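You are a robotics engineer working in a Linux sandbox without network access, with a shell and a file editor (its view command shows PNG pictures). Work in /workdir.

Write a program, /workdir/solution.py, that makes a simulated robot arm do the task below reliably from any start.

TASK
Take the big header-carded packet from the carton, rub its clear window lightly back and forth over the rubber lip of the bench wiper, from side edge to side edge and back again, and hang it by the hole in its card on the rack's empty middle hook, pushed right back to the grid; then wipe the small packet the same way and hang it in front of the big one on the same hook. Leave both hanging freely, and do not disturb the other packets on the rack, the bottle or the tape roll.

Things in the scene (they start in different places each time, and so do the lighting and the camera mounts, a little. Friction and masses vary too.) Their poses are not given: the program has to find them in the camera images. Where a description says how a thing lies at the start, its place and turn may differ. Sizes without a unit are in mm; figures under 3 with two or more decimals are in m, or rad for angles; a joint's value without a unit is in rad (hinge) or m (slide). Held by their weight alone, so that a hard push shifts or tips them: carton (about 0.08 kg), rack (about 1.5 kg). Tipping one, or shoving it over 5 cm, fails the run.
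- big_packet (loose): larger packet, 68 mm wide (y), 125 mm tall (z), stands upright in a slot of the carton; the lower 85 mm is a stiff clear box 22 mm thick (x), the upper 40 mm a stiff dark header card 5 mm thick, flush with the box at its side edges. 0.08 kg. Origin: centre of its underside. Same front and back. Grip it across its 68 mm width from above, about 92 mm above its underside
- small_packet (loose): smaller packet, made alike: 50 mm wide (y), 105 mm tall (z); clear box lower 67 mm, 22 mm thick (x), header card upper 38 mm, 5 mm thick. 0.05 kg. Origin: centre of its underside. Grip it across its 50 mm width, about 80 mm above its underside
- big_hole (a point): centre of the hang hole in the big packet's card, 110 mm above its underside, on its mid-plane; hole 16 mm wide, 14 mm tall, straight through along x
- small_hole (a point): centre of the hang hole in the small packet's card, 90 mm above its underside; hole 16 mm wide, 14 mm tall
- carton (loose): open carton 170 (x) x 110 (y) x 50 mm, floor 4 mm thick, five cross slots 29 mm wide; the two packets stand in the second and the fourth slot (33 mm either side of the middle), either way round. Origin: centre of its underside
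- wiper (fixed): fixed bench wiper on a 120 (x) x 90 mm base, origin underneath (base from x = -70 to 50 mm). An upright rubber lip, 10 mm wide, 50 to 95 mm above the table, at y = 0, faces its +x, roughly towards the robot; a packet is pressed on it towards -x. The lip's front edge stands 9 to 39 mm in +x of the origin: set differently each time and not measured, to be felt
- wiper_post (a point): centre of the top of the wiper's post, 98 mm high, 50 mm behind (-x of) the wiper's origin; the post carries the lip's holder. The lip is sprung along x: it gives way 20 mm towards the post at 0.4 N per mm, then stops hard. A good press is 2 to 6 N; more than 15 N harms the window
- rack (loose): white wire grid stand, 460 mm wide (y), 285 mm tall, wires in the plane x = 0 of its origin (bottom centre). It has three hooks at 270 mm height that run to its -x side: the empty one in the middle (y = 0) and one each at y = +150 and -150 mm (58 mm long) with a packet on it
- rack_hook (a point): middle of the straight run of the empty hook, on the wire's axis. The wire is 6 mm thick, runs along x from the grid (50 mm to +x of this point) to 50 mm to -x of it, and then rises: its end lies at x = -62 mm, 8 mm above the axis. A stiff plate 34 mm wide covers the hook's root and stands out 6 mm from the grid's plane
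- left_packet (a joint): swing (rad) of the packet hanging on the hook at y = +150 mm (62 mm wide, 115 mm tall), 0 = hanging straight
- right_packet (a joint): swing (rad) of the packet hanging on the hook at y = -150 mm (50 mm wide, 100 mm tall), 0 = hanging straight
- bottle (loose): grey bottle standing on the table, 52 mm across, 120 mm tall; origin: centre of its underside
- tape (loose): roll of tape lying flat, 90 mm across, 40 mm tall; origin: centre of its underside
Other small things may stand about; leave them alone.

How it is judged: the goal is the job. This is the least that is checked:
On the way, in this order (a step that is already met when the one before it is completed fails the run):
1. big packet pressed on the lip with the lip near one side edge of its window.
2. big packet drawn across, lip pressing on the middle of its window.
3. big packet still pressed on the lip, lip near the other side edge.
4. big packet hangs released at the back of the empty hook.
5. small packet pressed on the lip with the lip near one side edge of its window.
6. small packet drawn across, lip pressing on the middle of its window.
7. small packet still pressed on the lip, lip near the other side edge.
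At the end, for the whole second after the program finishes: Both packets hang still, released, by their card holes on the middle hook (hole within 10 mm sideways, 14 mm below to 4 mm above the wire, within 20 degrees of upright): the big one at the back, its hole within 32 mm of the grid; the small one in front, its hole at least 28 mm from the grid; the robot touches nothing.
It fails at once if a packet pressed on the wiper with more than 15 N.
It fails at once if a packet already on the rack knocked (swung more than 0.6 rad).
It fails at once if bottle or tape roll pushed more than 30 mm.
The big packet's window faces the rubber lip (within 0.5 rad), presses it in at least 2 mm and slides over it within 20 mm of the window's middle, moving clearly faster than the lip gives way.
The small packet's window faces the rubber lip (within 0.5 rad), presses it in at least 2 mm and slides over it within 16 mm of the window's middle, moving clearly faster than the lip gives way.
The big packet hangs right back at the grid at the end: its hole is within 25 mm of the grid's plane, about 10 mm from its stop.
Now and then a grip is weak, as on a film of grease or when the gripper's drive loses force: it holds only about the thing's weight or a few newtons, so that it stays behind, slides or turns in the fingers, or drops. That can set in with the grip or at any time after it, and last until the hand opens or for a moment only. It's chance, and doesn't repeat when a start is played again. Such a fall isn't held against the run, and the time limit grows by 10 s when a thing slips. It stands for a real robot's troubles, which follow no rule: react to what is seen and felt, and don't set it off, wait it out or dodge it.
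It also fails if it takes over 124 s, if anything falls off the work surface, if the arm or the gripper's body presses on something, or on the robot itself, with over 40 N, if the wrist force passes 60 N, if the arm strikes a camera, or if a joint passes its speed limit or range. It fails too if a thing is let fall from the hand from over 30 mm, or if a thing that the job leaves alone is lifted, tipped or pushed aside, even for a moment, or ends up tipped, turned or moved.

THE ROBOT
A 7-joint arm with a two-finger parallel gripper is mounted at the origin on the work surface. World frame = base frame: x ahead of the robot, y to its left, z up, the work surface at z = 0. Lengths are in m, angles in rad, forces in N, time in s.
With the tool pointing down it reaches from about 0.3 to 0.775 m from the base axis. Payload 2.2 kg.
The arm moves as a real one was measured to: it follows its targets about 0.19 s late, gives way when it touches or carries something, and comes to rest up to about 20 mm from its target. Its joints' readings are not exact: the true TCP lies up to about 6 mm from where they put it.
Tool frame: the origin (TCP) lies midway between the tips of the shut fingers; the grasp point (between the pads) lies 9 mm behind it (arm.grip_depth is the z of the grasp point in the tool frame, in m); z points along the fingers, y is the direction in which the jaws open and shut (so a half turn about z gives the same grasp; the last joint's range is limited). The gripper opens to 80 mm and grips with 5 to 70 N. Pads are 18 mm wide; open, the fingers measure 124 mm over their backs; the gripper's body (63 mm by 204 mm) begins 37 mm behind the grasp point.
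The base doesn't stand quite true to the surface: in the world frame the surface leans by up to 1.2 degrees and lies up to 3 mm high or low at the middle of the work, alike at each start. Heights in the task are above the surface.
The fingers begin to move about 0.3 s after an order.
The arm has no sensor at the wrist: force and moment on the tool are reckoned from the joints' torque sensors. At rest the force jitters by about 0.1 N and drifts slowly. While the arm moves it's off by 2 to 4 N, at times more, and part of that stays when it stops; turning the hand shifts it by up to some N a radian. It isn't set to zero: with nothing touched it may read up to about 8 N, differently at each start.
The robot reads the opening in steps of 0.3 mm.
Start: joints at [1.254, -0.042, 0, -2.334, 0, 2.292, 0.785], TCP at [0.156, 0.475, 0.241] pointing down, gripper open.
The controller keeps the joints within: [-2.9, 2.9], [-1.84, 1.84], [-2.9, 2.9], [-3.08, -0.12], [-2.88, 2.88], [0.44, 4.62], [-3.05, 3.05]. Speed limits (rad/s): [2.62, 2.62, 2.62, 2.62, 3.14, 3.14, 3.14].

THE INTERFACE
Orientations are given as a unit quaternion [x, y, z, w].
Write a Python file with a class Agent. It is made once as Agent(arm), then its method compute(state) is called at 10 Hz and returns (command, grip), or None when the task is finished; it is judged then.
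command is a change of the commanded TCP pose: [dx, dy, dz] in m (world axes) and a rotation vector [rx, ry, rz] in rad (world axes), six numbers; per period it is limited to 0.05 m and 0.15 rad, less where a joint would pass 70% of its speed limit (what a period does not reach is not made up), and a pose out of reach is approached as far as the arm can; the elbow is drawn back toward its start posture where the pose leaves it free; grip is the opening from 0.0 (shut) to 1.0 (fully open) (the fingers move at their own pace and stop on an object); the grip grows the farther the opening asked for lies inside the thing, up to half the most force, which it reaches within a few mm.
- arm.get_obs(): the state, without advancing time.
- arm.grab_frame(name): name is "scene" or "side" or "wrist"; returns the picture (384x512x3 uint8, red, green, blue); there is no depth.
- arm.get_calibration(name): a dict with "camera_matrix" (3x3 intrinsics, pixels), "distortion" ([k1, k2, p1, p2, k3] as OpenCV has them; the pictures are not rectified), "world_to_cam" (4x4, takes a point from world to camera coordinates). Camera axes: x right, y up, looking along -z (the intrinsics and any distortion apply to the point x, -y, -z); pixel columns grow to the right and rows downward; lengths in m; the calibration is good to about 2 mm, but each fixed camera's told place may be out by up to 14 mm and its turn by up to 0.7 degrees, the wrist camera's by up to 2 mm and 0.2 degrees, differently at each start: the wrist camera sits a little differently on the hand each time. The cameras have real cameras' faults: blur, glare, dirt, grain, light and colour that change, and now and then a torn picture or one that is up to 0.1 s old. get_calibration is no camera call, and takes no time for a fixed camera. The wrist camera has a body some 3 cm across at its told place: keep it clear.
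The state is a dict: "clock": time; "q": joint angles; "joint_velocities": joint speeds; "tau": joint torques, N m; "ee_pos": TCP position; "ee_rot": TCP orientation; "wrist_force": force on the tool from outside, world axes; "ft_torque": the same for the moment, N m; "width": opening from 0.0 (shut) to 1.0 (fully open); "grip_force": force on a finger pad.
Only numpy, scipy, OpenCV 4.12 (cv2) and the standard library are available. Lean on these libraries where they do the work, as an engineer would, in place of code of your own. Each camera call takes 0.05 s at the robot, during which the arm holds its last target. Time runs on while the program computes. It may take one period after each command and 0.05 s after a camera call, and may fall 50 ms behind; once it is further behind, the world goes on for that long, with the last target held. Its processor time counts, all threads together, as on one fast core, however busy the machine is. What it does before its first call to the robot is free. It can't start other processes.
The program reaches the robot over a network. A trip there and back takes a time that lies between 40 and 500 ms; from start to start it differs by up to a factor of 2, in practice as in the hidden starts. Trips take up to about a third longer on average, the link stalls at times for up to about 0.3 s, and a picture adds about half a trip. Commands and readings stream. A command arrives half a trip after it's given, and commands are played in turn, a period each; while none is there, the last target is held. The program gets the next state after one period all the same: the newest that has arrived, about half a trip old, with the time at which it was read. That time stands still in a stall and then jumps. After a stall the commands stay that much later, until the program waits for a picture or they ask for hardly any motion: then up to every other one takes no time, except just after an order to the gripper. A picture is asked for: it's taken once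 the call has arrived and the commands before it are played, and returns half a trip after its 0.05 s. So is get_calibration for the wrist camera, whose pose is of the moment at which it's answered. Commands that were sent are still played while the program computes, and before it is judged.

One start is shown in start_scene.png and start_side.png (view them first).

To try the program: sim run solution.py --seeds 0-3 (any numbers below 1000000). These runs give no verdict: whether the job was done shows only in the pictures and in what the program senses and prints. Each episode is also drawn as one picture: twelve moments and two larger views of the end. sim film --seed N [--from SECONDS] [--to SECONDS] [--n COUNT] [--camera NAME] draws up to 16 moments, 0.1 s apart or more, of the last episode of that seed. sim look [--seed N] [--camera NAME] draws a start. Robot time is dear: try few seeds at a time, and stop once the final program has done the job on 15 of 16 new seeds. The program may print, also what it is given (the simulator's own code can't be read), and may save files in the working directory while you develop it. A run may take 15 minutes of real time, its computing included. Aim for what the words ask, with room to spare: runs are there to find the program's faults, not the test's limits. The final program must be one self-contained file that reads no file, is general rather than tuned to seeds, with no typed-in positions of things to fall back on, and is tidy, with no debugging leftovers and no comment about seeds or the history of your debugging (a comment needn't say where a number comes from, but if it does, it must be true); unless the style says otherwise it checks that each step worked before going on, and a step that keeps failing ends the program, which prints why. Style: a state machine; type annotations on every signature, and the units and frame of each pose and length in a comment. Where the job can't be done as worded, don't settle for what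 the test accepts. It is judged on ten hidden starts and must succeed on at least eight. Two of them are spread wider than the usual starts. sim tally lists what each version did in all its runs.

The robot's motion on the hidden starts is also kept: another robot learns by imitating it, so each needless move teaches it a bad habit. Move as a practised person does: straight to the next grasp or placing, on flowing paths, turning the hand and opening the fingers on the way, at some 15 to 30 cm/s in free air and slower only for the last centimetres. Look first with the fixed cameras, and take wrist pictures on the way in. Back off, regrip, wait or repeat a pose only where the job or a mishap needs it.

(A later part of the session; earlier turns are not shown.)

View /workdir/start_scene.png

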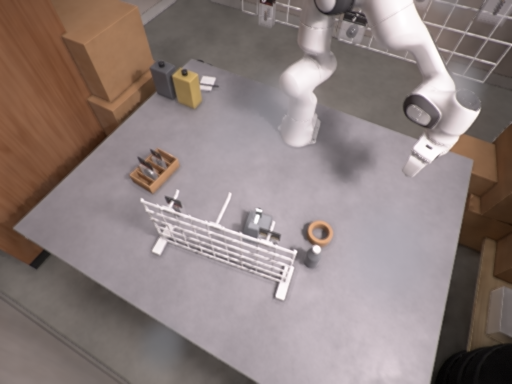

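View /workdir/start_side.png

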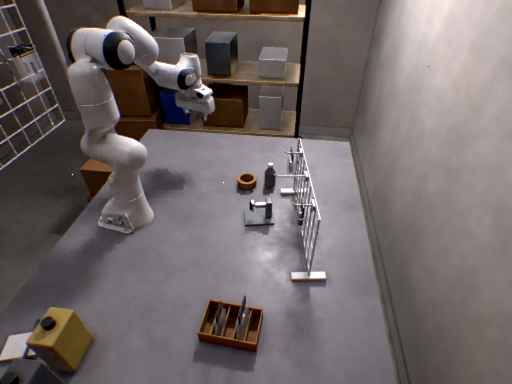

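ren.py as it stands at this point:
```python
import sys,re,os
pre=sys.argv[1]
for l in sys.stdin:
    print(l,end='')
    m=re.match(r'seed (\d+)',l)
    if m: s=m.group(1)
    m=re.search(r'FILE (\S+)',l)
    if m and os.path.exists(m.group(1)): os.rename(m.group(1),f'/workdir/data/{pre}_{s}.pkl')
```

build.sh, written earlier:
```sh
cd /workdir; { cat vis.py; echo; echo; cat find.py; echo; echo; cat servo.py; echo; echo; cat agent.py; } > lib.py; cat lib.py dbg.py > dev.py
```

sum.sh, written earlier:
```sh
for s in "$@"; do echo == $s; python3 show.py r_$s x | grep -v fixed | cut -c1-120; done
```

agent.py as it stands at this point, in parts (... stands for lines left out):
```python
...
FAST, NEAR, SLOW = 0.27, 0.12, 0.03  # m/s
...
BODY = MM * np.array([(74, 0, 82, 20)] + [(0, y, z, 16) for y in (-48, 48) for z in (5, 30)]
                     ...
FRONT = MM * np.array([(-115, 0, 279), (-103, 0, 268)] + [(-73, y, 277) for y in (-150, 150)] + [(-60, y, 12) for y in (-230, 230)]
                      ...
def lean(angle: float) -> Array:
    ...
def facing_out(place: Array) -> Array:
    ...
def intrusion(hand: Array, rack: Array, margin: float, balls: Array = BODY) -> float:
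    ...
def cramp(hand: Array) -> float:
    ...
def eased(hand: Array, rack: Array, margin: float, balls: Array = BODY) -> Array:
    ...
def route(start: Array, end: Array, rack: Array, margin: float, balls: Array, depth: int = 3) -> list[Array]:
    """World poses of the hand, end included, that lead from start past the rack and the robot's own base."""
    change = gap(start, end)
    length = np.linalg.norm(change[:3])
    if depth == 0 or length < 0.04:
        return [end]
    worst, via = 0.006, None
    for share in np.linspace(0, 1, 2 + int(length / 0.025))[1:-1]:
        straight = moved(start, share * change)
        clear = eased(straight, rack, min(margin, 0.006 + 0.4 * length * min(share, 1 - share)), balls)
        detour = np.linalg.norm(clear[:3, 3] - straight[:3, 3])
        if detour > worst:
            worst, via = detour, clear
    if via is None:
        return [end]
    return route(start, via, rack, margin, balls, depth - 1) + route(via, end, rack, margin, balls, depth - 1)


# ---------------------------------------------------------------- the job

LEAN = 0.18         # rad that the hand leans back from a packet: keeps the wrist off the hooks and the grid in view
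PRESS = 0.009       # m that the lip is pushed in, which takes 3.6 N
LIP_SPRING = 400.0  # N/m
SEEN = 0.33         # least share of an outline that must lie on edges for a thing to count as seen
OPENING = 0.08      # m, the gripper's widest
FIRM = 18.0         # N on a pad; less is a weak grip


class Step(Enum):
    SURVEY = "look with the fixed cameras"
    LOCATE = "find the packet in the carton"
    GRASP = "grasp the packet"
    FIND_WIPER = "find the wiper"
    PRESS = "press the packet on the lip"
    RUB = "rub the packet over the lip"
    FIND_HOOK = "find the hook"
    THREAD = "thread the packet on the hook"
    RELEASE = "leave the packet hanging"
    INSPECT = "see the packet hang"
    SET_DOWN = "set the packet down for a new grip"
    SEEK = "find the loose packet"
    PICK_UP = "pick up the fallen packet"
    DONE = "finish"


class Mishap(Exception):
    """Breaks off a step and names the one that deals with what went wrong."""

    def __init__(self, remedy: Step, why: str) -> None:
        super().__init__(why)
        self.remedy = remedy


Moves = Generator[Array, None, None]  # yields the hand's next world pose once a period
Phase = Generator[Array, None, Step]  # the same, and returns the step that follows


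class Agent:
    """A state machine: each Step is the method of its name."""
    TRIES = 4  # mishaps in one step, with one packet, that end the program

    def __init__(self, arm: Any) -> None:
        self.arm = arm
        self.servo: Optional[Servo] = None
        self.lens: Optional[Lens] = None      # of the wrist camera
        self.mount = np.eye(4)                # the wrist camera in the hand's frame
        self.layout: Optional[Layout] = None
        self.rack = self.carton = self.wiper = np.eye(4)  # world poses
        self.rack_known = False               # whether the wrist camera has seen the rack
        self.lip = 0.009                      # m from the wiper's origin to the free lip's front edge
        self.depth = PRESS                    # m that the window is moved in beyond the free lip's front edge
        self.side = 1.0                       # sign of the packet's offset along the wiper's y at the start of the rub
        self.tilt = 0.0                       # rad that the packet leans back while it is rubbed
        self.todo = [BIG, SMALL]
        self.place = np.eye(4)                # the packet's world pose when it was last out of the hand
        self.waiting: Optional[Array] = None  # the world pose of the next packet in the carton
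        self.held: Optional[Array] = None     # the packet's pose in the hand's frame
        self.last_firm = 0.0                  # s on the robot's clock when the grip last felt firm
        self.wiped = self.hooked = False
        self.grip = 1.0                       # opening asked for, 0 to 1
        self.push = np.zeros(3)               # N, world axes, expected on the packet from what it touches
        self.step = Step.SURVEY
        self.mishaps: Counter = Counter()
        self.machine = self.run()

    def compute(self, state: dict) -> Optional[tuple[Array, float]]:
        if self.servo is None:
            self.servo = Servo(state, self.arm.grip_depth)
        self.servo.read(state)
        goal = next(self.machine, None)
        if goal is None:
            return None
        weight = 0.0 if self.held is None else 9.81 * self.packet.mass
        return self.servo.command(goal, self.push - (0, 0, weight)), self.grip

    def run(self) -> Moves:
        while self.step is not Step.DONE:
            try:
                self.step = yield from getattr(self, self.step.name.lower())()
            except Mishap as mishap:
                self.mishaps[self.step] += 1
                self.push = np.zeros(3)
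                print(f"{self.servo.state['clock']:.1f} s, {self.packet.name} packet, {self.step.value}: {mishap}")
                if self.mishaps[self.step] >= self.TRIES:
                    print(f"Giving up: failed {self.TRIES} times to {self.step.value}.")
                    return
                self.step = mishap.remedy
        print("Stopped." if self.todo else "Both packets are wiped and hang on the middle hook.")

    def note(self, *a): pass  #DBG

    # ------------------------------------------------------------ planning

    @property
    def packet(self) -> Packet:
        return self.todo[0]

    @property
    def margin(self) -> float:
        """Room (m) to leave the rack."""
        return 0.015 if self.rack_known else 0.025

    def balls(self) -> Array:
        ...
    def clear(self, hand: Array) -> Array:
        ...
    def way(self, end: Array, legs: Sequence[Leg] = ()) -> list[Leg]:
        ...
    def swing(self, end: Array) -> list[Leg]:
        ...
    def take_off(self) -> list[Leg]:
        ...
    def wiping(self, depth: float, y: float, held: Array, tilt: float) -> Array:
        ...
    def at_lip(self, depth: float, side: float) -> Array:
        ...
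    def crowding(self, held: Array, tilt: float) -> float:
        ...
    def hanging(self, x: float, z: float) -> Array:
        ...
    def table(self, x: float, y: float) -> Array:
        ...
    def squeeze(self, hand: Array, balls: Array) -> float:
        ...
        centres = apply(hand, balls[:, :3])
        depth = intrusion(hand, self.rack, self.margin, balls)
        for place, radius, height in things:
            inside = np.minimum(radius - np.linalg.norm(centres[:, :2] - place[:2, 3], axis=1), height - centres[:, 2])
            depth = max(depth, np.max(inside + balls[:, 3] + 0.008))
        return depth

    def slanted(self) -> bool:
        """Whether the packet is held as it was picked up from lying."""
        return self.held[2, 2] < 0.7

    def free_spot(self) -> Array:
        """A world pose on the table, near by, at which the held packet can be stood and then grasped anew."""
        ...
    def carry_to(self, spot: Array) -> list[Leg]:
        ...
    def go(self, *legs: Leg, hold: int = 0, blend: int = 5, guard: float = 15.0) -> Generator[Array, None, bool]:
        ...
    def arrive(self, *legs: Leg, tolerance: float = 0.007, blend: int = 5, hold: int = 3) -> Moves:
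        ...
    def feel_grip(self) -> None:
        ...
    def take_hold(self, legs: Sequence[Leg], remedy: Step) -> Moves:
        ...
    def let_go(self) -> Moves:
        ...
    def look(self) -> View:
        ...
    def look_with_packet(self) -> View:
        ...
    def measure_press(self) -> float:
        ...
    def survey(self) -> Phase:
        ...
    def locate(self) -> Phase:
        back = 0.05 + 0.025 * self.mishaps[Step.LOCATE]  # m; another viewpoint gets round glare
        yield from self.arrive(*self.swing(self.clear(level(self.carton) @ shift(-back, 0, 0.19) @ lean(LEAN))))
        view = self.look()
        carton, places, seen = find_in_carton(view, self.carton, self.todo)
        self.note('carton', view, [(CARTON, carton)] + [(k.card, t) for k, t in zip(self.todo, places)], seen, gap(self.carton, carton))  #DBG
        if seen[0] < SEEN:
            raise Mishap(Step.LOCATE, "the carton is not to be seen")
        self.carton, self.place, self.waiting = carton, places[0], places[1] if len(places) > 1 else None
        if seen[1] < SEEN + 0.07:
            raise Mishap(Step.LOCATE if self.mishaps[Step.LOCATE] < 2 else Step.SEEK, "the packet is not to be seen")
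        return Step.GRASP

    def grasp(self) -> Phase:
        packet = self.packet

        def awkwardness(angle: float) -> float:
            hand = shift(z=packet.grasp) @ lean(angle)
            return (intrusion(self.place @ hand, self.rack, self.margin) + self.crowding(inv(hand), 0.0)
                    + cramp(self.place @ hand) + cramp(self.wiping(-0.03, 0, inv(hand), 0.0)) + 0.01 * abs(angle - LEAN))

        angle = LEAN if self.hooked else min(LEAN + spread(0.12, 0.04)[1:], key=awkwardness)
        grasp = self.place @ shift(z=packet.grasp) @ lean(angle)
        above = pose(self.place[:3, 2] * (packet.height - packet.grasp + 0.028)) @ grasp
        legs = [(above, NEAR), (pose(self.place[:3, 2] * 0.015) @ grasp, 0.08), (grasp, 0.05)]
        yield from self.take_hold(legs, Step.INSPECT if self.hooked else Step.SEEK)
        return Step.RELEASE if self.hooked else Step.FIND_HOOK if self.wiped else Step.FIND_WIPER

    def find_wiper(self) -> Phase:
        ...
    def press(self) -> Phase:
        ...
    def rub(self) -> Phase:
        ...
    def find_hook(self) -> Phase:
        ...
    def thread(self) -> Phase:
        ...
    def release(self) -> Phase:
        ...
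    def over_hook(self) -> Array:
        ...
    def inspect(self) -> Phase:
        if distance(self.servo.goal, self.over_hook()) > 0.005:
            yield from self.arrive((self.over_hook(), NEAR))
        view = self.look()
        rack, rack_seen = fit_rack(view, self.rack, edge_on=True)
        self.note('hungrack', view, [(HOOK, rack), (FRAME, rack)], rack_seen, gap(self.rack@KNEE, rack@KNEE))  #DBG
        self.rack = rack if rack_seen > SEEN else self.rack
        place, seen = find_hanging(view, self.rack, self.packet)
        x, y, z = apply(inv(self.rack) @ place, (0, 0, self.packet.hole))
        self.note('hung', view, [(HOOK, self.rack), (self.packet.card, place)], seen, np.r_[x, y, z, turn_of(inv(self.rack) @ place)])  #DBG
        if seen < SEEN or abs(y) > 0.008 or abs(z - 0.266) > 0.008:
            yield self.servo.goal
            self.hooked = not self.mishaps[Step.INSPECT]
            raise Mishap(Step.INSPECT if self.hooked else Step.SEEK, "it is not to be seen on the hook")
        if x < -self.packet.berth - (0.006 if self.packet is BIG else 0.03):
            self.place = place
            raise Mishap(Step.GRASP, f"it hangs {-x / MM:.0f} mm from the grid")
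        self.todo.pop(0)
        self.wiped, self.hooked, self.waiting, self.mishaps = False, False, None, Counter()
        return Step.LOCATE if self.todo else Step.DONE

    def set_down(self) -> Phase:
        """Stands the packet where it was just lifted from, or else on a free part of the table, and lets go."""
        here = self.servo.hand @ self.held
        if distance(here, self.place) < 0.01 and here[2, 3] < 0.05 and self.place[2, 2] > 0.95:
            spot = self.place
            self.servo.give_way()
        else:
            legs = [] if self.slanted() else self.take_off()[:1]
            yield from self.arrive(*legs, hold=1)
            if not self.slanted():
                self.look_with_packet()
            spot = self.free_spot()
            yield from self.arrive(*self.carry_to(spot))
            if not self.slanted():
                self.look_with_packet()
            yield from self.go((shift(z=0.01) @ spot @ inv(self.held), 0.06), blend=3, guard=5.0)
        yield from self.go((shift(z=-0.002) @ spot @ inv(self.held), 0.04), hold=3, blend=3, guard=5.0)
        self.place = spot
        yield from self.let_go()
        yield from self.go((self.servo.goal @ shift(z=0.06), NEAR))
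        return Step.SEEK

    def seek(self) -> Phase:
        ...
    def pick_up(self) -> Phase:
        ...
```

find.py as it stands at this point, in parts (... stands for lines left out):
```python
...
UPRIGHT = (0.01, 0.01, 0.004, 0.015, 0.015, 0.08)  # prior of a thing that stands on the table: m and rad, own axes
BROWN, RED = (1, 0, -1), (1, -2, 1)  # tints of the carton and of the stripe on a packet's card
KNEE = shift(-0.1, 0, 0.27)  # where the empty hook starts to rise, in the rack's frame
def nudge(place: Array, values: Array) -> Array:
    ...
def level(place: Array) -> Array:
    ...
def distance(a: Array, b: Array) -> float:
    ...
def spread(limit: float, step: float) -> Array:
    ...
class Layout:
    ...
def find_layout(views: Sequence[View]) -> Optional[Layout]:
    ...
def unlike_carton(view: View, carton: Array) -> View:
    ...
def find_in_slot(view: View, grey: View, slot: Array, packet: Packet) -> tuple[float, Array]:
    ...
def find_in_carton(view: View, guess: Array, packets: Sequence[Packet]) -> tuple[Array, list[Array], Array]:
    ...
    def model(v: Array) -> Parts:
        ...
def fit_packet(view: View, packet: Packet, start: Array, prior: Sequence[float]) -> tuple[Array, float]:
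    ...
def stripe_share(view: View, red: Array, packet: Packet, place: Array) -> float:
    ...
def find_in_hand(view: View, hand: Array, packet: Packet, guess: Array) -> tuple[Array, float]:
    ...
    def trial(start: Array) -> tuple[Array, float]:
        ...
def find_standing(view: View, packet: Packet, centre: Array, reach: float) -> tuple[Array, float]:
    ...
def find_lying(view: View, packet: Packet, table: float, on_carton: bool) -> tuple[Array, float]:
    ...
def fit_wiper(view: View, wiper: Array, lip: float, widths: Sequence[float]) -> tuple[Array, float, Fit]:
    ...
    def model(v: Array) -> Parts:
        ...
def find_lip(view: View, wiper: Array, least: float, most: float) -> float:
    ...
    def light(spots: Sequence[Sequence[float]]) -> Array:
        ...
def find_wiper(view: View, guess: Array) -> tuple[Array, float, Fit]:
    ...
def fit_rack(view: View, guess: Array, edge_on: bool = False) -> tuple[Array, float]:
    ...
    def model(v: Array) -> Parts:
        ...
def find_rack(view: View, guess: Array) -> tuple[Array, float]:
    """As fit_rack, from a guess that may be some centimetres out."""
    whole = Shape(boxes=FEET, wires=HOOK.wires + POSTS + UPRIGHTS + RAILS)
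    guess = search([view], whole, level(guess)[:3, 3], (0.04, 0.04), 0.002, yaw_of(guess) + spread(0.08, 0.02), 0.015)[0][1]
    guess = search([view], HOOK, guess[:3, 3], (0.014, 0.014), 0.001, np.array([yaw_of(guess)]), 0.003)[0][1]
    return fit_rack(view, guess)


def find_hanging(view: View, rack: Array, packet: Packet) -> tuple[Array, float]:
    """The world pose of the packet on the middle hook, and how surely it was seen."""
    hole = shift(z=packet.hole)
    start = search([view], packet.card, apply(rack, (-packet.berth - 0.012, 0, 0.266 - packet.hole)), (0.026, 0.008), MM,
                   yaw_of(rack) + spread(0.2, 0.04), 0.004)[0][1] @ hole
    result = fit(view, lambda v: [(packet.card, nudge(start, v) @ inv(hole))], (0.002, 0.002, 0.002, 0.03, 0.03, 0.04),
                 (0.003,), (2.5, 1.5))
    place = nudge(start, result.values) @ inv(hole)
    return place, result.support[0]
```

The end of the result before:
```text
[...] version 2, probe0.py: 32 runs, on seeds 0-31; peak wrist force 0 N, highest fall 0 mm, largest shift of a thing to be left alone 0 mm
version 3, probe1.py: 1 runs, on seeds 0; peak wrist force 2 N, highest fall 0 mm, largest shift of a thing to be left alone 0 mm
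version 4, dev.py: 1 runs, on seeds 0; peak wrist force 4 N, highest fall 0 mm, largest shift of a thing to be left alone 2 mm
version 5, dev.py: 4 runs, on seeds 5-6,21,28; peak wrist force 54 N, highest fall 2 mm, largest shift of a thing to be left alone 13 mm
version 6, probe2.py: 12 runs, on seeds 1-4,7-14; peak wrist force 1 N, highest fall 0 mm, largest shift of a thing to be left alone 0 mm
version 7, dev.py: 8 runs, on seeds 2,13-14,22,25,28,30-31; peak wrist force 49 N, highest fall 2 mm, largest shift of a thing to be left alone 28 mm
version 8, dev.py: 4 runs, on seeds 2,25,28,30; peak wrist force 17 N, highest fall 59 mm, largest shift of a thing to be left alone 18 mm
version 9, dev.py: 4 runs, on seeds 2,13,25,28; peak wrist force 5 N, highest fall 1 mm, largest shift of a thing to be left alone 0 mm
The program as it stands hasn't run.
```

```bash
cd /workdir && sed -n 268,400p agent.py; cat show.py pick.py
```

```text
    def carry_to(self, spot: Array) -> list[Leg]:
        """Legs that bring the packet upright to a little above a world pose on the table."""
        here, low = self.servo.goal, shift(z=0.025) @ spot @ inv(self.held)
        straight = [moved(here, share * gap(here, low)) for share in (0.3, 0.5, 0.7)]
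        if here[2, 3] > 0.08 and not any(self.squeeze(hand, self.balls()) for hand in straight):
            return [(low, NEAR)]
        height = max(here[2, 3], 0.22)
        legs = self.way(self.clear(shift(z=height - low[2, 3]) @ low), self.way(self.clear(shift(z=height - here[2, 3]) @ here)))
        return [(hand, 0.18) for hand, _ in self.way(low, legs)]

    # ------------------------------------------------------------ moving and sensing

    def go(self, *legs: Leg, hold: int = 0, blend: int = 5, guard: float = 15.0) -> Generator[Array, None, bool]:
        """Moves through legs and holds the last for some periods; gives way and returns False if met by guard N."""
        servo = self.servo
        path = flow(servo.goal, legs, blend) if legs else [servo.goal]
        resting = np.array(servo.state["wrist_force"])
        for goal in chain(servo.pace(path), [path[-1]] * hold):
            self.feel_grip()
            if np.linalg.norm(servo.state["wrist_force"] - resting) > guard:
                servo.give_way()
                yield servo.goal
                return False
            resting += 0.04 * (servo.state["wrist_force"] - resting)  # the reading drifts as the arm moves
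            yield goal
        return True

    def arrive(self, *legs: Leg, tolerance: float = 0.007, blend: int = 5, hold: int = 3) -> Moves:
        """Moves through legs, and waits a little if the hand is not yet within tolerance (m) of their end."""
        if not (yield from self.go(*legs, hold=hold, blend=blend)):
            raise Mishap(self.step, "the hand met something on the way")
        servo = self.servo
        for waited in range(30):
            miss = np.linalg.norm(gap(servo.hand, servo.goal) * (1, 1, 1, 0.08, 0.08, 0.08))
            if miss < tolerance or (miss < 0.012 and waited >= 10):
                return
            if miss > 0.012 and waited in (7, 18) and np.linalg.norm(servo.speed[:3]) < 0.04 and not self.push.any():
                servo.realign()
            if not (yield from self.go(hold=1)):
                break
        raise Mishap(self.step, f"the hand stays {miss / MM:.0f} mm from where it should be")

    def feel_grip(self) -> None:
        if self.held is None or self.hooked:
            return
        state = self.servo.state
        if state["width"] * OPENING < self.packet.width - 0.008:
            self.place, self.held = self.servo.hand @ self.held, None
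            raise Mishap(Step.SEEK, "it slipped out of the fingers")
        if state["grip_force"] > FIRM:
            self.last_firm = state["clock"]
        if state["clock"] - self.last_firm > 0.25 and self.step not in (Step.SET_DOWN, Step.THREAD):
            raise Mishap(Step.SET_DOWN, f"the grip has weakened to {state['grip_force']:.0f} N")

    def take_hold(self, legs: Sequence[Leg], remedy: Step) -> Moves:
        """Goes in along legs with the fingers open and shuts them on the packet."""
        packet = self.packet
        self.grip = min(1.0, (packet.width + 0.022) / OPENING)
        if (yield from self.go(*legs, guard=8.0)):
            yield from self.arrive(tolerance=0.005, hold=0)
            self.grip = (packet.width - 0.02) / OPENING
            for _ in range(15):
                yield self.servo.goal
                width, force = self.servo.state["width"] * OPENING, self.servo.state["grip_force"]
                if force > FIRM and abs(width - packet.width) < 0.004:
                    self.held, self.last_firm = inv(self.servo.hand) @ self.place, self.servo.state["clock"]
                    self.note('grasped', None, None, None, np.r_[turn_of(self.held)[1], gap(legs[-1][0], self.servo.hand)])  #DBG
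                    return
            why = f"the fingers hold {width / MM:.0f} mm with {force:.0f} N"
            yield from self.let_go()
        else:
            why = "the fingers met something on the way in"
        yield from self.go((self.servo.goal @ shift(z=0.05), NEAR), guard=np.inf)
        raise Mishap(remedy, why)

    def let_go(self) -> Moves:
        self.grip, self.held = min(1.0, (self.packet.width + 0.022) / OPENING), None
        for _ in range(25):
            yield self.servo.goal
            if self.servo.state["width"] * OPENING > self.packet.width + 0.002:
                return
        raise Mishap(Step.DONE, "the fingers do not open")

    def look(self) -> View:
        """A wrist picture; the hand may still be creeping, and the picture is older than the state that follows it."""
        picture = self.arm.grab_frame("wrist")
        self.servo.read(self.arm.get_obs())
        self.servo.rested()
        return View(picture, self.lens, moved(self.servo.hand, -0.15 * self.servo.speed) @ self.mount)

    def look_with_packet(self) -> View:
        """As look; also measures how the packet sits in the hand, and checks that it has not slipped."""
        view = self.look()
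        self.feel_grip()
        hand = view.camera @ inv(self.mount)
        held, seen = find_in_hand(view, hand, self.packet, self.held)
        slip = gap(self.held @ shift(z=self.packet.grasp), held @ shift(z=self.packet.grasp))
        self.note('held', view, [(self.packet.shape, hand @ held)], seen, slip)  #DBG
        if seen > SEEN:
            self.held = held
            slid, turned = np.hypot(slip[0], slip[2]), abs(slip[4])
            if (slid > 0.005 or turned > 0.09) and self.step not in (Step.SET_DOWN, Step.THREAD):
                raise Mishap(Step.SET_DOWN, f"it slid {slid / MM:.0f} mm and turned {turned:.2f} rad in the fingers")
        view.blinds.append((self.packet.shape, hand @ self.held))
        return view

    def measure_press(self) -> float:
        """How far (m) the lip is pushed in; also corrects the wiper's place sideways."""
        view = self.look_with_packet()
        wiper, lip, result = fit_wiper(view, self.wiper, find_lip(view, self.wiper, self.lip - 0.018, self.lip + 0.002), (5, 2.5, 1.5))
        self.note('press', view, [(WIPER, wiper), (LIP, wiper @ shift(-lip))], result.support, np.r_[self.lip - lip, self.tilt, (inv(wiper) @ view.camera @ inv(self.mount) @ self.held)[1, 3], gap(self.wiper@shift(z=.08), wiper@shift(z=.08))])  #DBG
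        if result.support.min() < SEEN:
            raise Mishap(Step.FIND_WIPER, "the lip is not to be seen")
        self.wiper = self.wiper @ shift(y=apply(inv(self.wiper) @ wiper, (-lip, 0, 0.09))[1])
        return self.lip - lip

    # ------------------------------------------------------------ the steps

    def survey(self) -> Phase:
        views = []
        for name in ("scene", "side"):
            lens = Lens(self.arm.get_calibration(name))
            views.append(View(self.arm.grab_frame(name), lens, lens.pose))
        self.lens = Lens(self.arm.get_calibration("wrist"))
        self.servo.read(self.arm.get_obs())
        self.mount = inv(self.servo.read_hand) @ self.lens.pose
        self.layout = find_layout(views)
        yield self.servo.goal
        if self.layout is None:
            raise Mishap(Step.SURVEY, "the rack, the carton or the wiper is not to be seen")
        self.rack, self.carton, self.wiper = self.layout.rack, self.layout.carton, self.layout.wipers.pop(0)
        for v in views: self.note('fixed', v, [(RACK, self.rack), (CARTON, self.carton), (WIPER, self.wiper), (TAPE, self.layout.tape), (BOTTLE, self.layout.bottle)], None, None)  #DBG
        return Step.LOCATE
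import sys
from draw import *
from kin import plot
import lib as V
def views(d):
    L=V.Lens.__new__(V.Lens);L.__dict__=d['lens'];k=0
    for n in d['notes']:
        if n['view'] is not None:
            l=L
            if n['tag']=='fixed': l=V.Lens(d['cal'][('scene','side')[k%2]]);k+=1
            n['v']=V.View(n['view'][0],l,n['view'][1]);n['v'].blinds=[(V.Shape(**b),t) for b,t in n['view'][2]]
            n['P']=[(V.Shape(**b),t) for b,t in n['parts']]
    return d['notes']
if __name__=='__main__':
    d=load(sys.argv[1]);N=views(d);ims=[];last=None
    for n in N:
        f=n['fit'];print('%5.1f'%n['t'],n['tag'],'' if f is None else 'sup %s'%f['support'].round(2),'' if n['extra'] is None else np.round(np.array(n['extra'])*1e3,1))
        if 'v' in n:
            if last is not None and last['view'][0] is n['view'][0] and last['tag']=='held': ims.pop();n['P']=n['P']+last['P']
            im=draw(V,n['v'],n['P'],1,.006) if len(sys.argv)<3 else None
            if im is not None: cv2.putText(im,'%s %.1f'%(n['tag'],n['t']),(5,20),0,.6,(255,255,0),2)
            ims.append(im);last=n
    if len(sys.argv)<3: save(tile(ims,4))
    L=d['log'];t=np.array([l['st']['clock'] for l in L]);g=lambda f:np.array([f(l) for l in L]).T
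    save(plot([('pos',g(lambda l:l['hand'][:3,3])),('err',np.clip(g(lambda l:l['err'][:3])*1e3,-6,6)),('trim',g(lambda l:l['trim'][:3])*1e3),('F',g(lambda l:l['st']['wrist_force'])),('grip',g(lambda l:[l['st']['width']*80,l['st']['grip_force'],l['grip']*80]))],t,230),'m2.png')
from show import *
ims=[];f=float(sys.argv[1]);cols=int(sys.argv[2])
for a in sys.argv[3:]:
    name,tag,*k=a.split(':');N=[n for n in views(load(name)) if n['tag'] in tag.split(',') and 'v' in n]
    for n in ([N[int(i)] for i in k[0].split(',')] if k else N):
        im=draw(V,n['v'],n['P'],f,.008);cv2.putText(im,'%s %s %.1f'%(name,n['tag'],n['t']),(5,20),0,.6,(255,255,0),2);ims.append(im)
save(tile(ims,cols))
```

```bash
cd /workdir && sim film --seed 28 --n 16 --camera side; sim film --help | head -30; ls -t *.png | head
```

```text
picture: /workdir/pics/part_2_28.png
usage: sim film [-h] [--seed SEED] [--from START] [--to STOP] [--n N]
                [--camera CAMERA]

options:
  -h, --help       show this help message and exit
  --seed SEED
  --from START
  --to STOP
  --n N
  --camera CAMERA
m2.png
m.png
m3.png
start_scene.png
start_side.png
```

View /workdir/pics/part_2_28.png

```bash
cd /workdir && sh sum.sh 28 | grep -v held; ls -t pics | head; ls data | tail -50
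```

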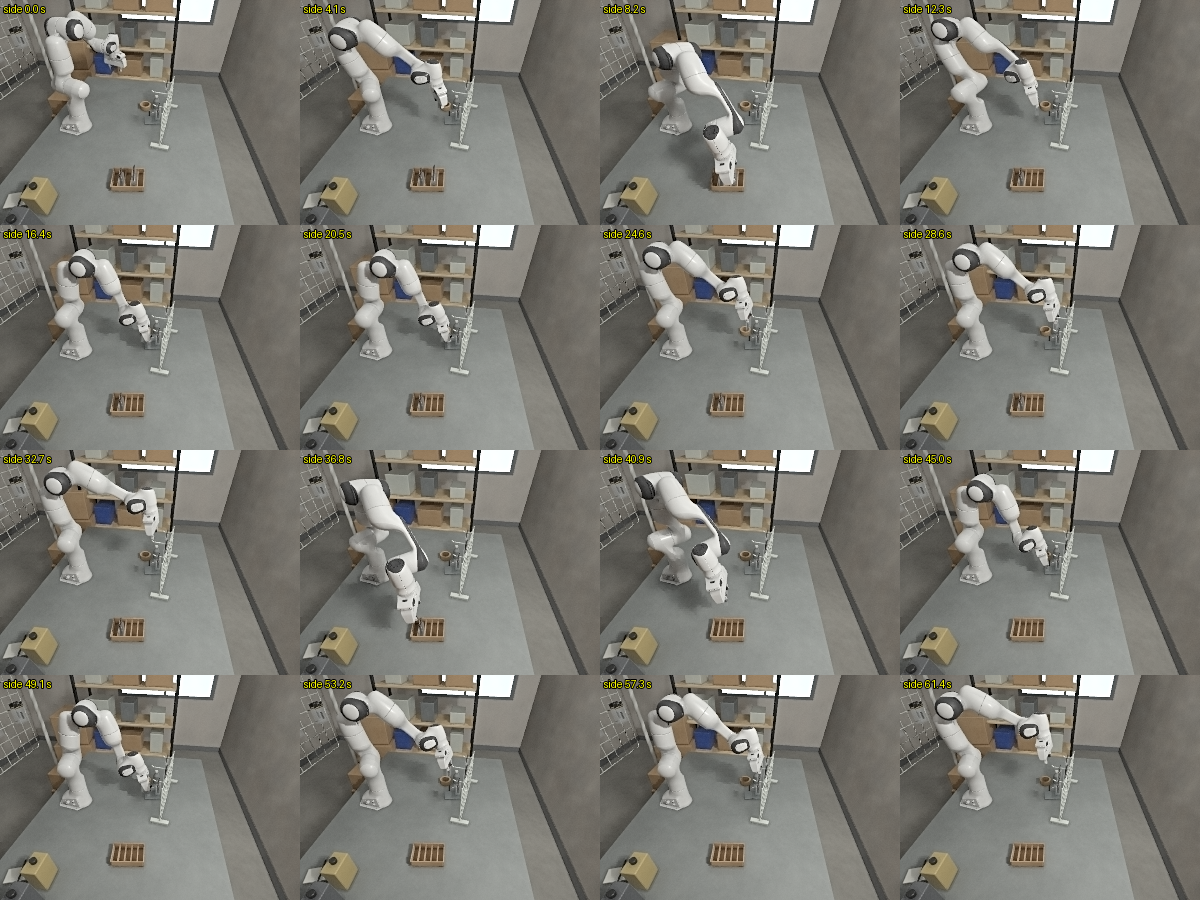

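```text
== 28
  6.2 carton sup [0.71 0.57 0.52] [  5.6 -12.4  -3.9  10.4   5.4   6.1]
  9.4 grasped  [298.1   0.5  -1.2  -1.3   1.9   2.    2.3]
 13.1 wiper sup [0.59 0.62] [ 18.8   9.   -1.4  -1.7   5.1   4.4 -43.8]
 16.0 press sup [0.46 0.49] [  7.8  50.  -30.9  -0.4   0.7  -2.7  -2.5  10.1   8.3]
 20.1 press sup [0.47 0.48] [  7.6  50.  -26.   -0.2  -0.2  -1.7  -0.6  12.4  -3.2]
 22.8 hook1 sup [0.51] [ 5.5 -6.3  1.   6.7 -5.9 12.6]
 24.8 hook2 sup [0.53] [ 0.3 -0.4  1.2  0.7  0.5  0.6]
 28.0 on sup [0.46] [  0.5  -0.3   0.5  -1.1   2.   -1.8 -85.9   0.6 269.4]
 33.1 hungrack sup [0.59] [ 0.2 -0.4 -0.4 -0.1  1.7  0.6]
 33.1 hung sup [0.76] [-16.4   0.5 264.6  -7.5   6.3 -12.9]
 36.3 carton sup [0.73 0.62] [-0.7 -0.6  0.6  2.4 -6.1  1.3]
 39.2 grasped  [304.6   1.4  -1.3   0.5   4.1  -4.3   2.9]
 43.0 wiper sup [0.58 0.58] [18.9 -0.2 -0.7  0.7 -0.5  3.2  3.3]
 46.1 press sup [0.49 0.56] [  9.8  50.  -19.4  -1.   -0.   -1.9   3.6  -4.9  -4.3]
 49.4 press sup [0.46 0.59] [  7.7  50.  -18.4  -0.8   0.2  -2.1  -1.3  12.7  -1.5]
 52.3 hook2 sup [0.54] [-0.5  0.5 -0.1  0.2 -3.6  0.6]
 55.5 on sup [0.48] [  0.4   0.2   0.6  -0.7   1.9  -1.7 -87.    0.3 269.5]
 59.9 hungrack sup [0.61] [-0.9 -0.3 -0.2 -0.2  0.1  0.5]
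 59.9 hung sup [0.7] [-57.9   0.8 265.1  -0.6  10.4  -4.4]
part_2_28.png
film_68_28.png
film_68_25.png
film_68_13.png
film_68_2.png
film_64_30.png
film_64_28.png
film_64_25.png
film_64_2.png
part_1_13.png
fix_11.pkl
fix_12.pkl
fix_13.pkl
fix_14.pkl
fix_15.pkl
fix_16.pkl
fix_17.pkl
fix_18.pkl
fix_19.pkl
fix_2.pkl
fix_20.pkl
fix_21.pkl
fix_22.pkl
fix_23.pkl
fix_24.pkl
fix_25.pkl
fix_26.pkl
fix_27.pkl
fix_28.pkl
fix_29.pkl
fix_3.pkl
fix_30.pkl
fix_31.pkl
fix_4.pkl
fix_5.pkl
fix_6.pkl
fix_7.pkl
fix_8.pkl
fix_9.pkl
p1_0.pkl
r_0.pkl
r_13.pkl
r_14.pkl
r_2.pkl
r_21.pkl
r_22.pkl
r_25.pkl
r_28.pkl
r_30.pkl
r_31.pkl
r_5.pkl
r_6.pkl
side_0.png
side_1.png
side_2.png
side_3.png
side_4.png
side_5.png
side_6.png
side_7.png
```

```bash
cd /workdir && sim film --seed 28 --from 57.6 --to 61.4 --n 16 --camera wrist
```

```text
picture: /workdir/pics/part_3_28.png
```

View /workdir/pics/part_3_28.png

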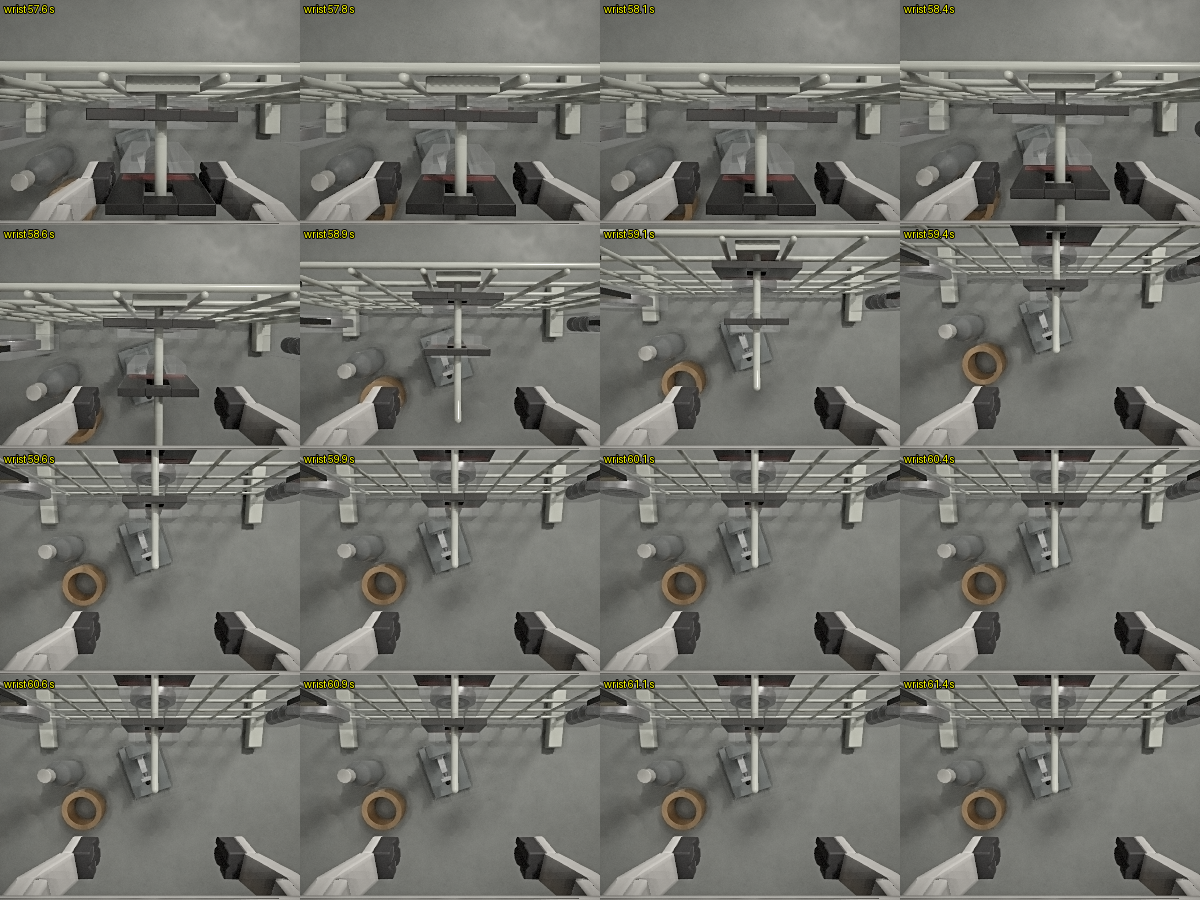

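```bash
cd /workdir && for s in 28 25; do sim film --seed $s --n 16 --camera wrist >/dev/null; done; sim film --seed 28 --from 60.0 --to 61.4 --n 15 --camera wrist;  sim film --seed 28 --from 60.6 --to 60.9 --n 4 --camera wrist; python3 -c "
import cv2,glob,os,numpy as np
fs=sorted(glob.glob('pics/part_*'),key=os.path.getmtime)[-2:]
for f in fs: print(f,cv2.imread(f).shape)
im=cv2.imread(fs[0]).astype(int);T=[im[r*225:(r+1)*225,c*300:(c+1)*300] for r in range(4) for c in range(4)][:15]
D=[np.clip(128+8*(t-T[-1]),0,255).astype(np.uint8) for t in T]+[T[-1].astype(np.uint8)]
cv2.imwrite('m.png',np.vstack([np.hstack(D[4*r:4*r+4]) for r in range(4)]))
"
```

View /workdir/m.png

```text
picture: /workdir/pics/part_6_28.png
picture: /workdir/pics/part_7_28.png
pics/part_6_28.png (900, 1200, 3)
pics/part_7_28.png (900, 1200, 3)
```

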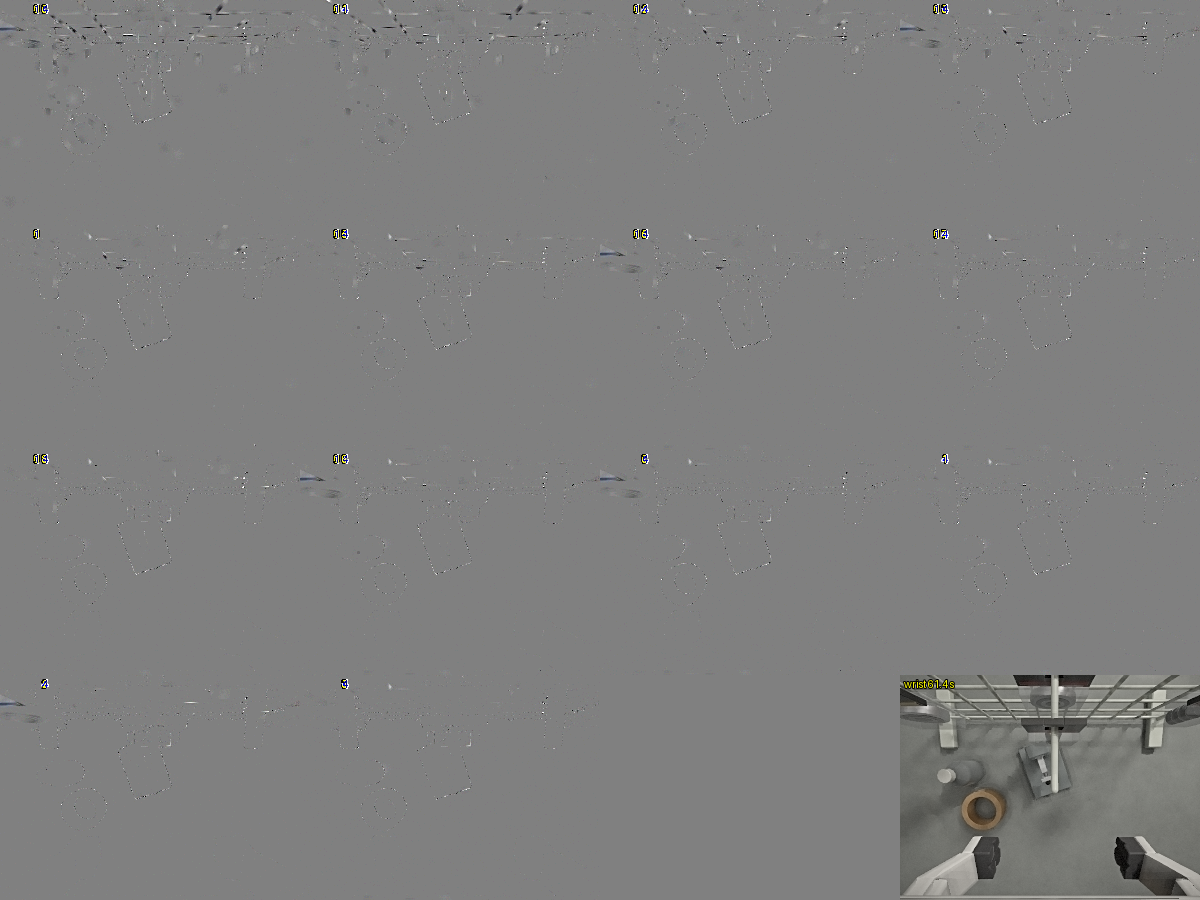

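```bash
cd /workdir && cp agent.py agent_v9.bak && python3 - <<'E'
import re
s=open('agent.py').read()
def rep(a,b,n=1):
    global s
    assert s.count(a)>=1,a
    s=s.replace(a,b) if n==0 else s.replace(a,b,n)
rep('''    def slanted(self)''','''    def slanted(self)''')
rep('''        if not (yield from self.go(*legs, hold=hold, blend=blend)):
            raise Mishap(self.step, "the hand met something on the way")
''','''        if not (yield from self.go(*legs, hold=hold, blend=blend)):
            raise Mishap(self.retry(), "the hand met something on the way")
''')
rep('''raise Mishap(self.step, f"the hand stays {miss / MM:.0f} mm from where it should be")
''','''raise Mishap(self.retry(), f"the hand stays {miss / MM:.0f} mm from where it should be")

    def retry(self) -> Step:
        """The step from which the present one can be tried again."""
        if self.step is Step.RELEASE and self.held is None:
            return Step.INSPECT
        return Step.FIND_WIPER if self.step in (Step.PRESS, Step.RUB) else self.step

    def next_in_hand(self) -> Step:
        """The step that the packet in the hand is due for."""
        return Step.RELEASE if self.hooked else Step.FIND_HOOK if self.wiped else Step.FIND_WIPER
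''')
rep('''        return Step.RELEASE if self.hooked else Step.FIND_HOOK if self.wiped else Step.FIND_WIPER

    def find_wiper''','''        return self.next_in_hand()

    def find_wiper''')
rep('''            self.place, self.held = self.servo.hand @ self.held, None
            raise''','''            self.place, self.held, self.grip = self.servo.hand @ self.held, None, self.open_grip
            raise''')
rep('''        self.grip = min(1.0, (packet.width + 0.022) / OPENING)
''','''        self.grip = self.open_grip
''')
rep('''self.grip, self.held = min(1.0, (self.packet.width + 0.022) / OPENING), None''','''self.grip, self.held = self.open_grip, None''')
rep('''    @property
    def margin''','''    @property
    def open_grip(self) -> float:
        """The opening (0 to 1) with which the fingers pass the packet."""
        return min(1.0, (self.packet.width + 0.022) / OPENING)

    @property
    def margin''')
rep("seen[1] < SEEN + 0.07","seen[1] < SEEN + 0.03")
rep('''            yield from self.arrive(*legs, hold=1)
            if not self.slanted():
                self.look_with_packet()
            spot = self.free_spot()''','''            yield from self.arrive(*legs, hold=1)
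            if not self.slanted():
                self.look_with_packet()
                if self.servo.state["grip_force"] > FIRM and not any(self.slip_since(self.gripped)):
                    return self.next_in_hand()
            spot = self.free_spot()''')
open('agent.py','w').write(s)
E
grep -n "slip" agent.py
```

```text
331:            raise Mishap(Step.SEEK, "it slipped out of the fingers")
374:        """As look; also measures how the packet sits in the hand, and checks that it has not slipped."""
379:        slip = gap(self.held @ shift(z=self.packet.grasp), held @ shift(z=self.packet.grasp))
380:        self.note('held', view, [(self.packet.shape, hand @ held)], seen, slip)  #DBG
383:            slid, turned = np.hypot(slip[0], slip[2]), abs(slip[4])
568:                if self.servo.state["grip_force"] > FIRM and not any(self.slip_since(self.gripped)):
```

```bash
cd /workdir && python3 - <<'E'
s=open('agent.py').read()
def rep(a,b,n=1):
    global s
    assert s.count(a)>=1,a
    s=s.replace(a,b,n)
rep("and not any(self.slip_since(self.gripped)):","and not self.slipped:")
rep('''            slid, turned = np.hypot(slip[0], slip[2]), abs(slip[4])
            if (slid > 0.005 or turned > 0.09) and self.step not in (Step.SET_DOWN, Step.THREAD):
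                raise Mishap(Step.SET_DOWN, f"it slid {slid / MM:.0f} mm and turned {turned:.2f} rad in the fingers")
''','''            self.slipped |= bool(np.hypot(slip[0], slip[2]) > 0.005 or abs(slip[4]) > 0.09)
        if self.slipped and self.step not in (Step.SET_DOWN, Step.THREAD):
            raise Mishap(Step.SET_DOWN, "it slid or turned in the fingers")
''')
rep('''        self.wiped = self.hooked = False
''','''        self.slipped = False                  # whether the packet was seen to move in this grip
        self.wiped = self.hooked = False      # how far the packet has come
''')
rep('''                    self.held, self.last_firm = inv(self.servo.hand) @ self.place, self.servo.state["clock"]
''','''                    self.held, self.slipped = inv(self.servo.hand) @ self.place, False
                    self.last_firm = self.servo.state["clock"]
''')
open('agent.py','w').write(s)
s=open('find.py').read()
a=s.index('def find_hanging')
s=s[:a]+'''def find_hanging(view: View, rack: Array, packet: Packet, away: float) -> tuple[Array, float]:
    """The world pose of the packet that hangs about away m from the grid on the middle hook, and how surely it was seen."""
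    hole = shift(z=packet.hole)
    start = search([view], packet.card, apply(rack, (-away, 0, 0.266 - packet.hole)), (0.026, 0.008), MM,
                   yaw_of(rack) + spread(0.2, 0.04), 0.004)[0][1] @ hole
    result = fit(view, lambda v: [(packet.card, nudge(start, v) @ inv(hole))], (0.002, 0.002, 0.002, 0.03, 0.03, 0.04),
                 (0.003,), (2.5, 1.5))
    return nudge(start, result.values) @ inv(hole), float(result.support[0])
'''
open('find.py','w').write(s)
s=open('agent.py').read()
rep('''        place, seen = find_hanging(view, self.rack, self.packet)
''','''        place, seen = max((find_hanging(view, self.rack, self.packet, away) for away in (self.packet.berth + 0.012, 0.08)),
                          key=lambda found: found[1])
''')
open('agent.py','w').write(s)
E
sh build.sh
cat > t_hang.py <<'E'
from show import *
import time
for s in (28,25,2,13,14,22,30,31):
    try: N=views(load('r_%d'%s))
    except Exception as e: print(s,e); continue
    for n in N:
        if n['tag']=='hung':
            p=V.BIG if n['n']==2 else V.SMALL; rack=n['P'][0][1]; o=[];t=time.time()
            for away in (p.berth+.012,.08):
                pl,seen=V.find_hanging(n['v'],rack,p,away); o.append((round(seen,2),(V.apply(V.inv(rack)@pl,(0,0,p.hole))*1e3).round(1)))
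            print(s,p.name,o,round(time.time()-t,3))
E
python3 t_hang.py
```

```text
28 big [(0.76, array([-16.4,   0.5, 264.6])), (0.24, array([-84.7,   4.9, 265.9]))] 0.035
28 small [(0.7, array([-57.9,   0.8, 265.1])), (0.71, array([-57.9,   0.8, 265. ]))] 0.029
25 big [(0.84, array([-17.3,   0.3, 264.9])), (0.15, array([-79.5,   9.1, 266.6]))] 0.031
25 small [(0.84, array([-58.9,  -0.5, 264.7])), (0.84, array([-58.9,  -0.4, 264.8]))] 0.03
2 big [(0.78, array([-16. ,  -0.1, 264.3])), (0.18, array([-76.7,   7.2, 264. ]))] 0.031
2 small [(0.78, array([-58.4,  -0.2, 263.9])), (0.79, array([-58.4,  -0.2, 264.1]))] 0.027
13 big [(0.78, array([-17.5,   0.6, 264.5])), (0.25, array([-86.2,   8.2, 266.3]))] 0.03
13 small [(0.83, array([-58.7,   0.1, 264.3])), (0.83, array([-58.6,   0. , 263.9]))] 0.027
14 big [(0.59, array([ -1.6, -11.9, 264.6])), (0.17, array([-75.2,  -5.4, 265.8]))] 0.032
14 small [(0.55, array([-64.5,   2.8, 265.9])), (0.57, array([-62.2,   2.4, 264.8]))] 0.026
22 big [(0.6, array([ -1.5, -12.7, 263.3])), (0.21, array([-87.1,  -9.4, 264.9]))] 0.039
22 small [(0.8, array([-60. ,   0.3, 265.5])), (0.4, array([-65.3,  -2.1, 266.2]))] 0.029
30 big [(0.77, array([-16.7,   0.5, 264.2])), (0.3, array([-79.3,   0.1, 267. ]))] 0.03
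31 big [(0.81, array([-13.1,   2. , 265.8])), (0.14, array([-67.3,   4.5, 267.2]))] 0.033
31 small [(0.48, array([-53.6,   5.9, 264.1])), (0.51, array([-61.6,   0.5, 266.1]))] 0.027
```

```bash
cd /workdir && python3 - <<'E'
s=open('find.py').read()
a=s.index('def find_hanging')
s=s[:a]+'''def find_hanging(view: View, rack: Array, packet: Packet) -> tuple[Array, float]:
    """The world pose of the packet, anywhere on the middle hook from its berth to the bend, and how surely it was seen."""
    hole, back, front = shift(z=packet.hole), -0.6 * packet.berth, KNEE[0, 3]
    start = search([view], packet.card, apply(rack, ((back + front) / 2, 0, 0.266 - packet.hole)), ((back - front) / 2, 0.016), MM,
                   yaw_of(rack) + spread(0.2, 0.04), 0.004)[0][1] @ hole
    result = fit(view, lambda v: [(packet.card, nudge(start, v) @ inv(hole))], (0.002, 0.002, 0.002, 0.03, 0.03, 0.04),
                 (0.003,), (2.5, 1.5))
    return nudge(start, result.values) @ inv(hole), float(result.support[0])
'''
open('find.py','w').write(s)
s=open('agent.py').read()
a='''        place, seen = max((find_hanging(view, self.rack, self.packet, away) for away in (self.packet.berth + 0.012, 0.08)),
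                          key=lambda found: found[1])
'''
assert a in s
s=s.replace(a,"        place, seen = find_hanging(view, self.rack, self.packet)\n")
open('agent.py','w').write(s)
E
sh build.sh
sed -i 's/for away in (p.berth+.012,.08):/for away in (0,):/; s/rack,p,away)/rack,p)/' t_hang.py; python3 t_hang.py
cat > fault.py <<'E'

_Dbg = Agent
class Agent(_Dbg):
    """Dev only: eases or opens the program's own grip behind its back. FAULTS: (packets left, step, ticks in step, kind)."""
    def __init__(s, arm):
        outer = s; s.mode = None; s.faults = list(FAULTS); s.ticks = 0; s.laststep = None
        class A:
            def __getattr__(a, k): return getattr(arm, k)
            def get_obs(a): return outer.fake(arm.get_obs())
        super().__init__(A())
    def fake(s, st):
        if s.mode in ('grease', 'drop') and s.todo:
            st = dict(st); w = s.packet.width / .08
            if st['width'] > w - .03: st['grip_force'] = 35.; st['width'] = min(st['width'], w)
        return st
    def compute(s, st):
        out = super().compute(s.fake(st))
        if out is None: return out
        s.ticks = s.ticks + 1 if s.step is s.laststep else 0
        if s.step is not s.laststep and s.mishaps: print('   %.1f' % st['clock'], s.step.name)
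        s.laststep = s.step
        c, g = out
        if s.faults and (len(s.todo), s.step.name) == s.faults[0][:2] and s.ticks >= s.faults[0][2]:
            s.mode = s.faults.pop(0)[3]; s.age = 0; print('INJECT', s.mode, '%.1f' % st['clock'])
        if s.mode:
            s.age += 1; w = s.packet.width
            if g * .08 > w: s.mode = None
            elif s.mode == 'drop':
                g = (w + .004) / .08
                if s.age > 6: s.mode = None
            else: g = (w - .0002) / .08
        return c, g
E
mk(){ { cat dev.py; echo "FAULTS=$2"; cat fault.py; } > $1; }; declare -f mk > mk.sh
mk fa.py "[(2,'FIND_WIPER',0,'drop'),(1,'FIND_WIPER',12,'weak')]"
mk fb.py "[(2,'RUB',8,'weak'),(1,'RELEASE',0,'drop')]"
(sim run fa.py --seeds 32 | python3 ren.py r | grep -v -e FILE -e printed -e drawn) ; (sim run fb.py --seeds 33 | python3 ren.py r | grep -v -e FILE -e printed -e drawn)
```

```text
28 big [(0.43, array([-21.7,   1.2, 266.4]))] 0.02
28 small [(0.72, array([-57.9,   0.7, 265. ]))] 0.016
25 big [(0.57, array([-10.3,  15.6, 268. ]))] 0.018
25 small [(0.85, array([-58.9,  -0.4, 264.7]))] 0.014
2 big [(0.52, array([ -8.9, -10.2, 263.1]))] 0.018
2 small [(0.78, array([-58.4,  -0.2, 264.2]))] 0.014
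13 big [(0.57, array([-22.5,   0.2, 264.7]))] 0.017
13 small [(0.84, array([-58.7,   0.1, 264. ]))] 0.014
14 big [(0.78, array([ -7.6, -11. , 263.9]))] 0.017
14 small [(0.69, array([-57.8,  -7.8, 266.7]))] 0.013
22 big [(0.82, array([-14.2,   1.4, 265.8]))] 0.017
22 small [(0.8, array([-60. ,   0.3, 265.5]))] 0.014
30 big [(0.44, array([ -9.4,  11.7, 264.2]))] 0.017
31 big [(0.81, array([-13.1,   2. , 265.6]))] 0.017
31 small [(0.46, array([-53.7,   8. , 264.8]))] 0.014
seed 32: ran (88.19 s, 2.35 s of it while the program computed)
  peaks (forces smoothed over 0.04 s; joint_speed as a share of its limit): {'wrist_N': 38.01, 'joint_speed': 0.46}
    INJECT drop 9.4
    10.3 s, big packet, find the wiper: the grip has weakened to 0 N
       10.3 SET_DOWN
    10.9 s, big packet, set the packet down for a new grip: it slipped out of the fingers
       10.9 SEEK
    11.2 s, big packet, find the loose packet: the hand met something on the way
    11.7 s, big packet, find the loose packet: the hand met something on the way
    13.9 s, big packet, find the loose packet: it is not to be seen
       18.3 GRASP
       21.7 FIND_WIPER
       24.3 PRESS
       26.9 RUB
       30.8 FIND_HOOK
       35.3 THREAD
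       38.4 RELEASE
    INJECT weak 50.7
    51.5 s, small packet, find the wiper: the grip has weakened to 0 N
       51.5 SET_DOWN
       57.9 SEEK
       59.0 GRASP
    65.0 s, small packet, grasp the packet: the fingers hold 30 mm with 0 N
       65.0 SEEK
       66.2 GRASP
    72.2 s, small packet, grasp the packet: the fingers hold 30 mm with 0 N
       72.2 SEEK
       73.4 GRASP
    79.4 s, small packet, grasp the packet: the fingers hold 30 mm with 0 N
       79.4 SEEK
       80.6 GRASP
    86.6 s, small packet, grasp the packet: the fingers hold 30 mm with 0 N
    Giving up: failed 4 times to grasp the packet.
1 run
seed 33: ran (92.83 s, 3.48 s of it while the program computed)
  peaks (forces smoothed over 0.04 s; joint_speed as a share of its limit): {'wrist_N': 7.26, 'joint_speed': 0.7}
    INJECT weak 15.6
    16.4 s, big packet, rub the packet over the lip: the grip has weakened to 0 N
       16.4 SET_DOWN
       24.1 SEEK
       27.6 PICK_UP
       33.1 SET_DOWN
       41.7 SEEK
       45.0 GRASP
       48.9 FIND_WIPER
       51.9 PRESS
       54.4 RUB
       58.2 FIND_HOOK
    60.7 s, big packet, find the hook: it slid or turned in the fingers
       60.3 SET_DOWN
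       66.8 SEEK
       68.0 GRASP
       71.1 FIND_HOOK
       74.5 THREAD
       77.5 RELEASE
       82.4 INSPECT
    82.9 s, big packet, see the packet hang: it is not to be seen on the hook
    83.4 s, big packet, see the packet hang: it is not to be seen on the hook
       83.4 SEEK
    85.2 s, big packet, find the loose packet: it is not to be seen
    86.6 s, big packet, find the loose packet: it is not to be seen
    88.6 s, big packet, find the loose packet: it is not to be seen
    91.2 s, big packet, find the loose packet: it is not to be seen
    Giving up: failed 4 times to find the loose packet.
1 run
```

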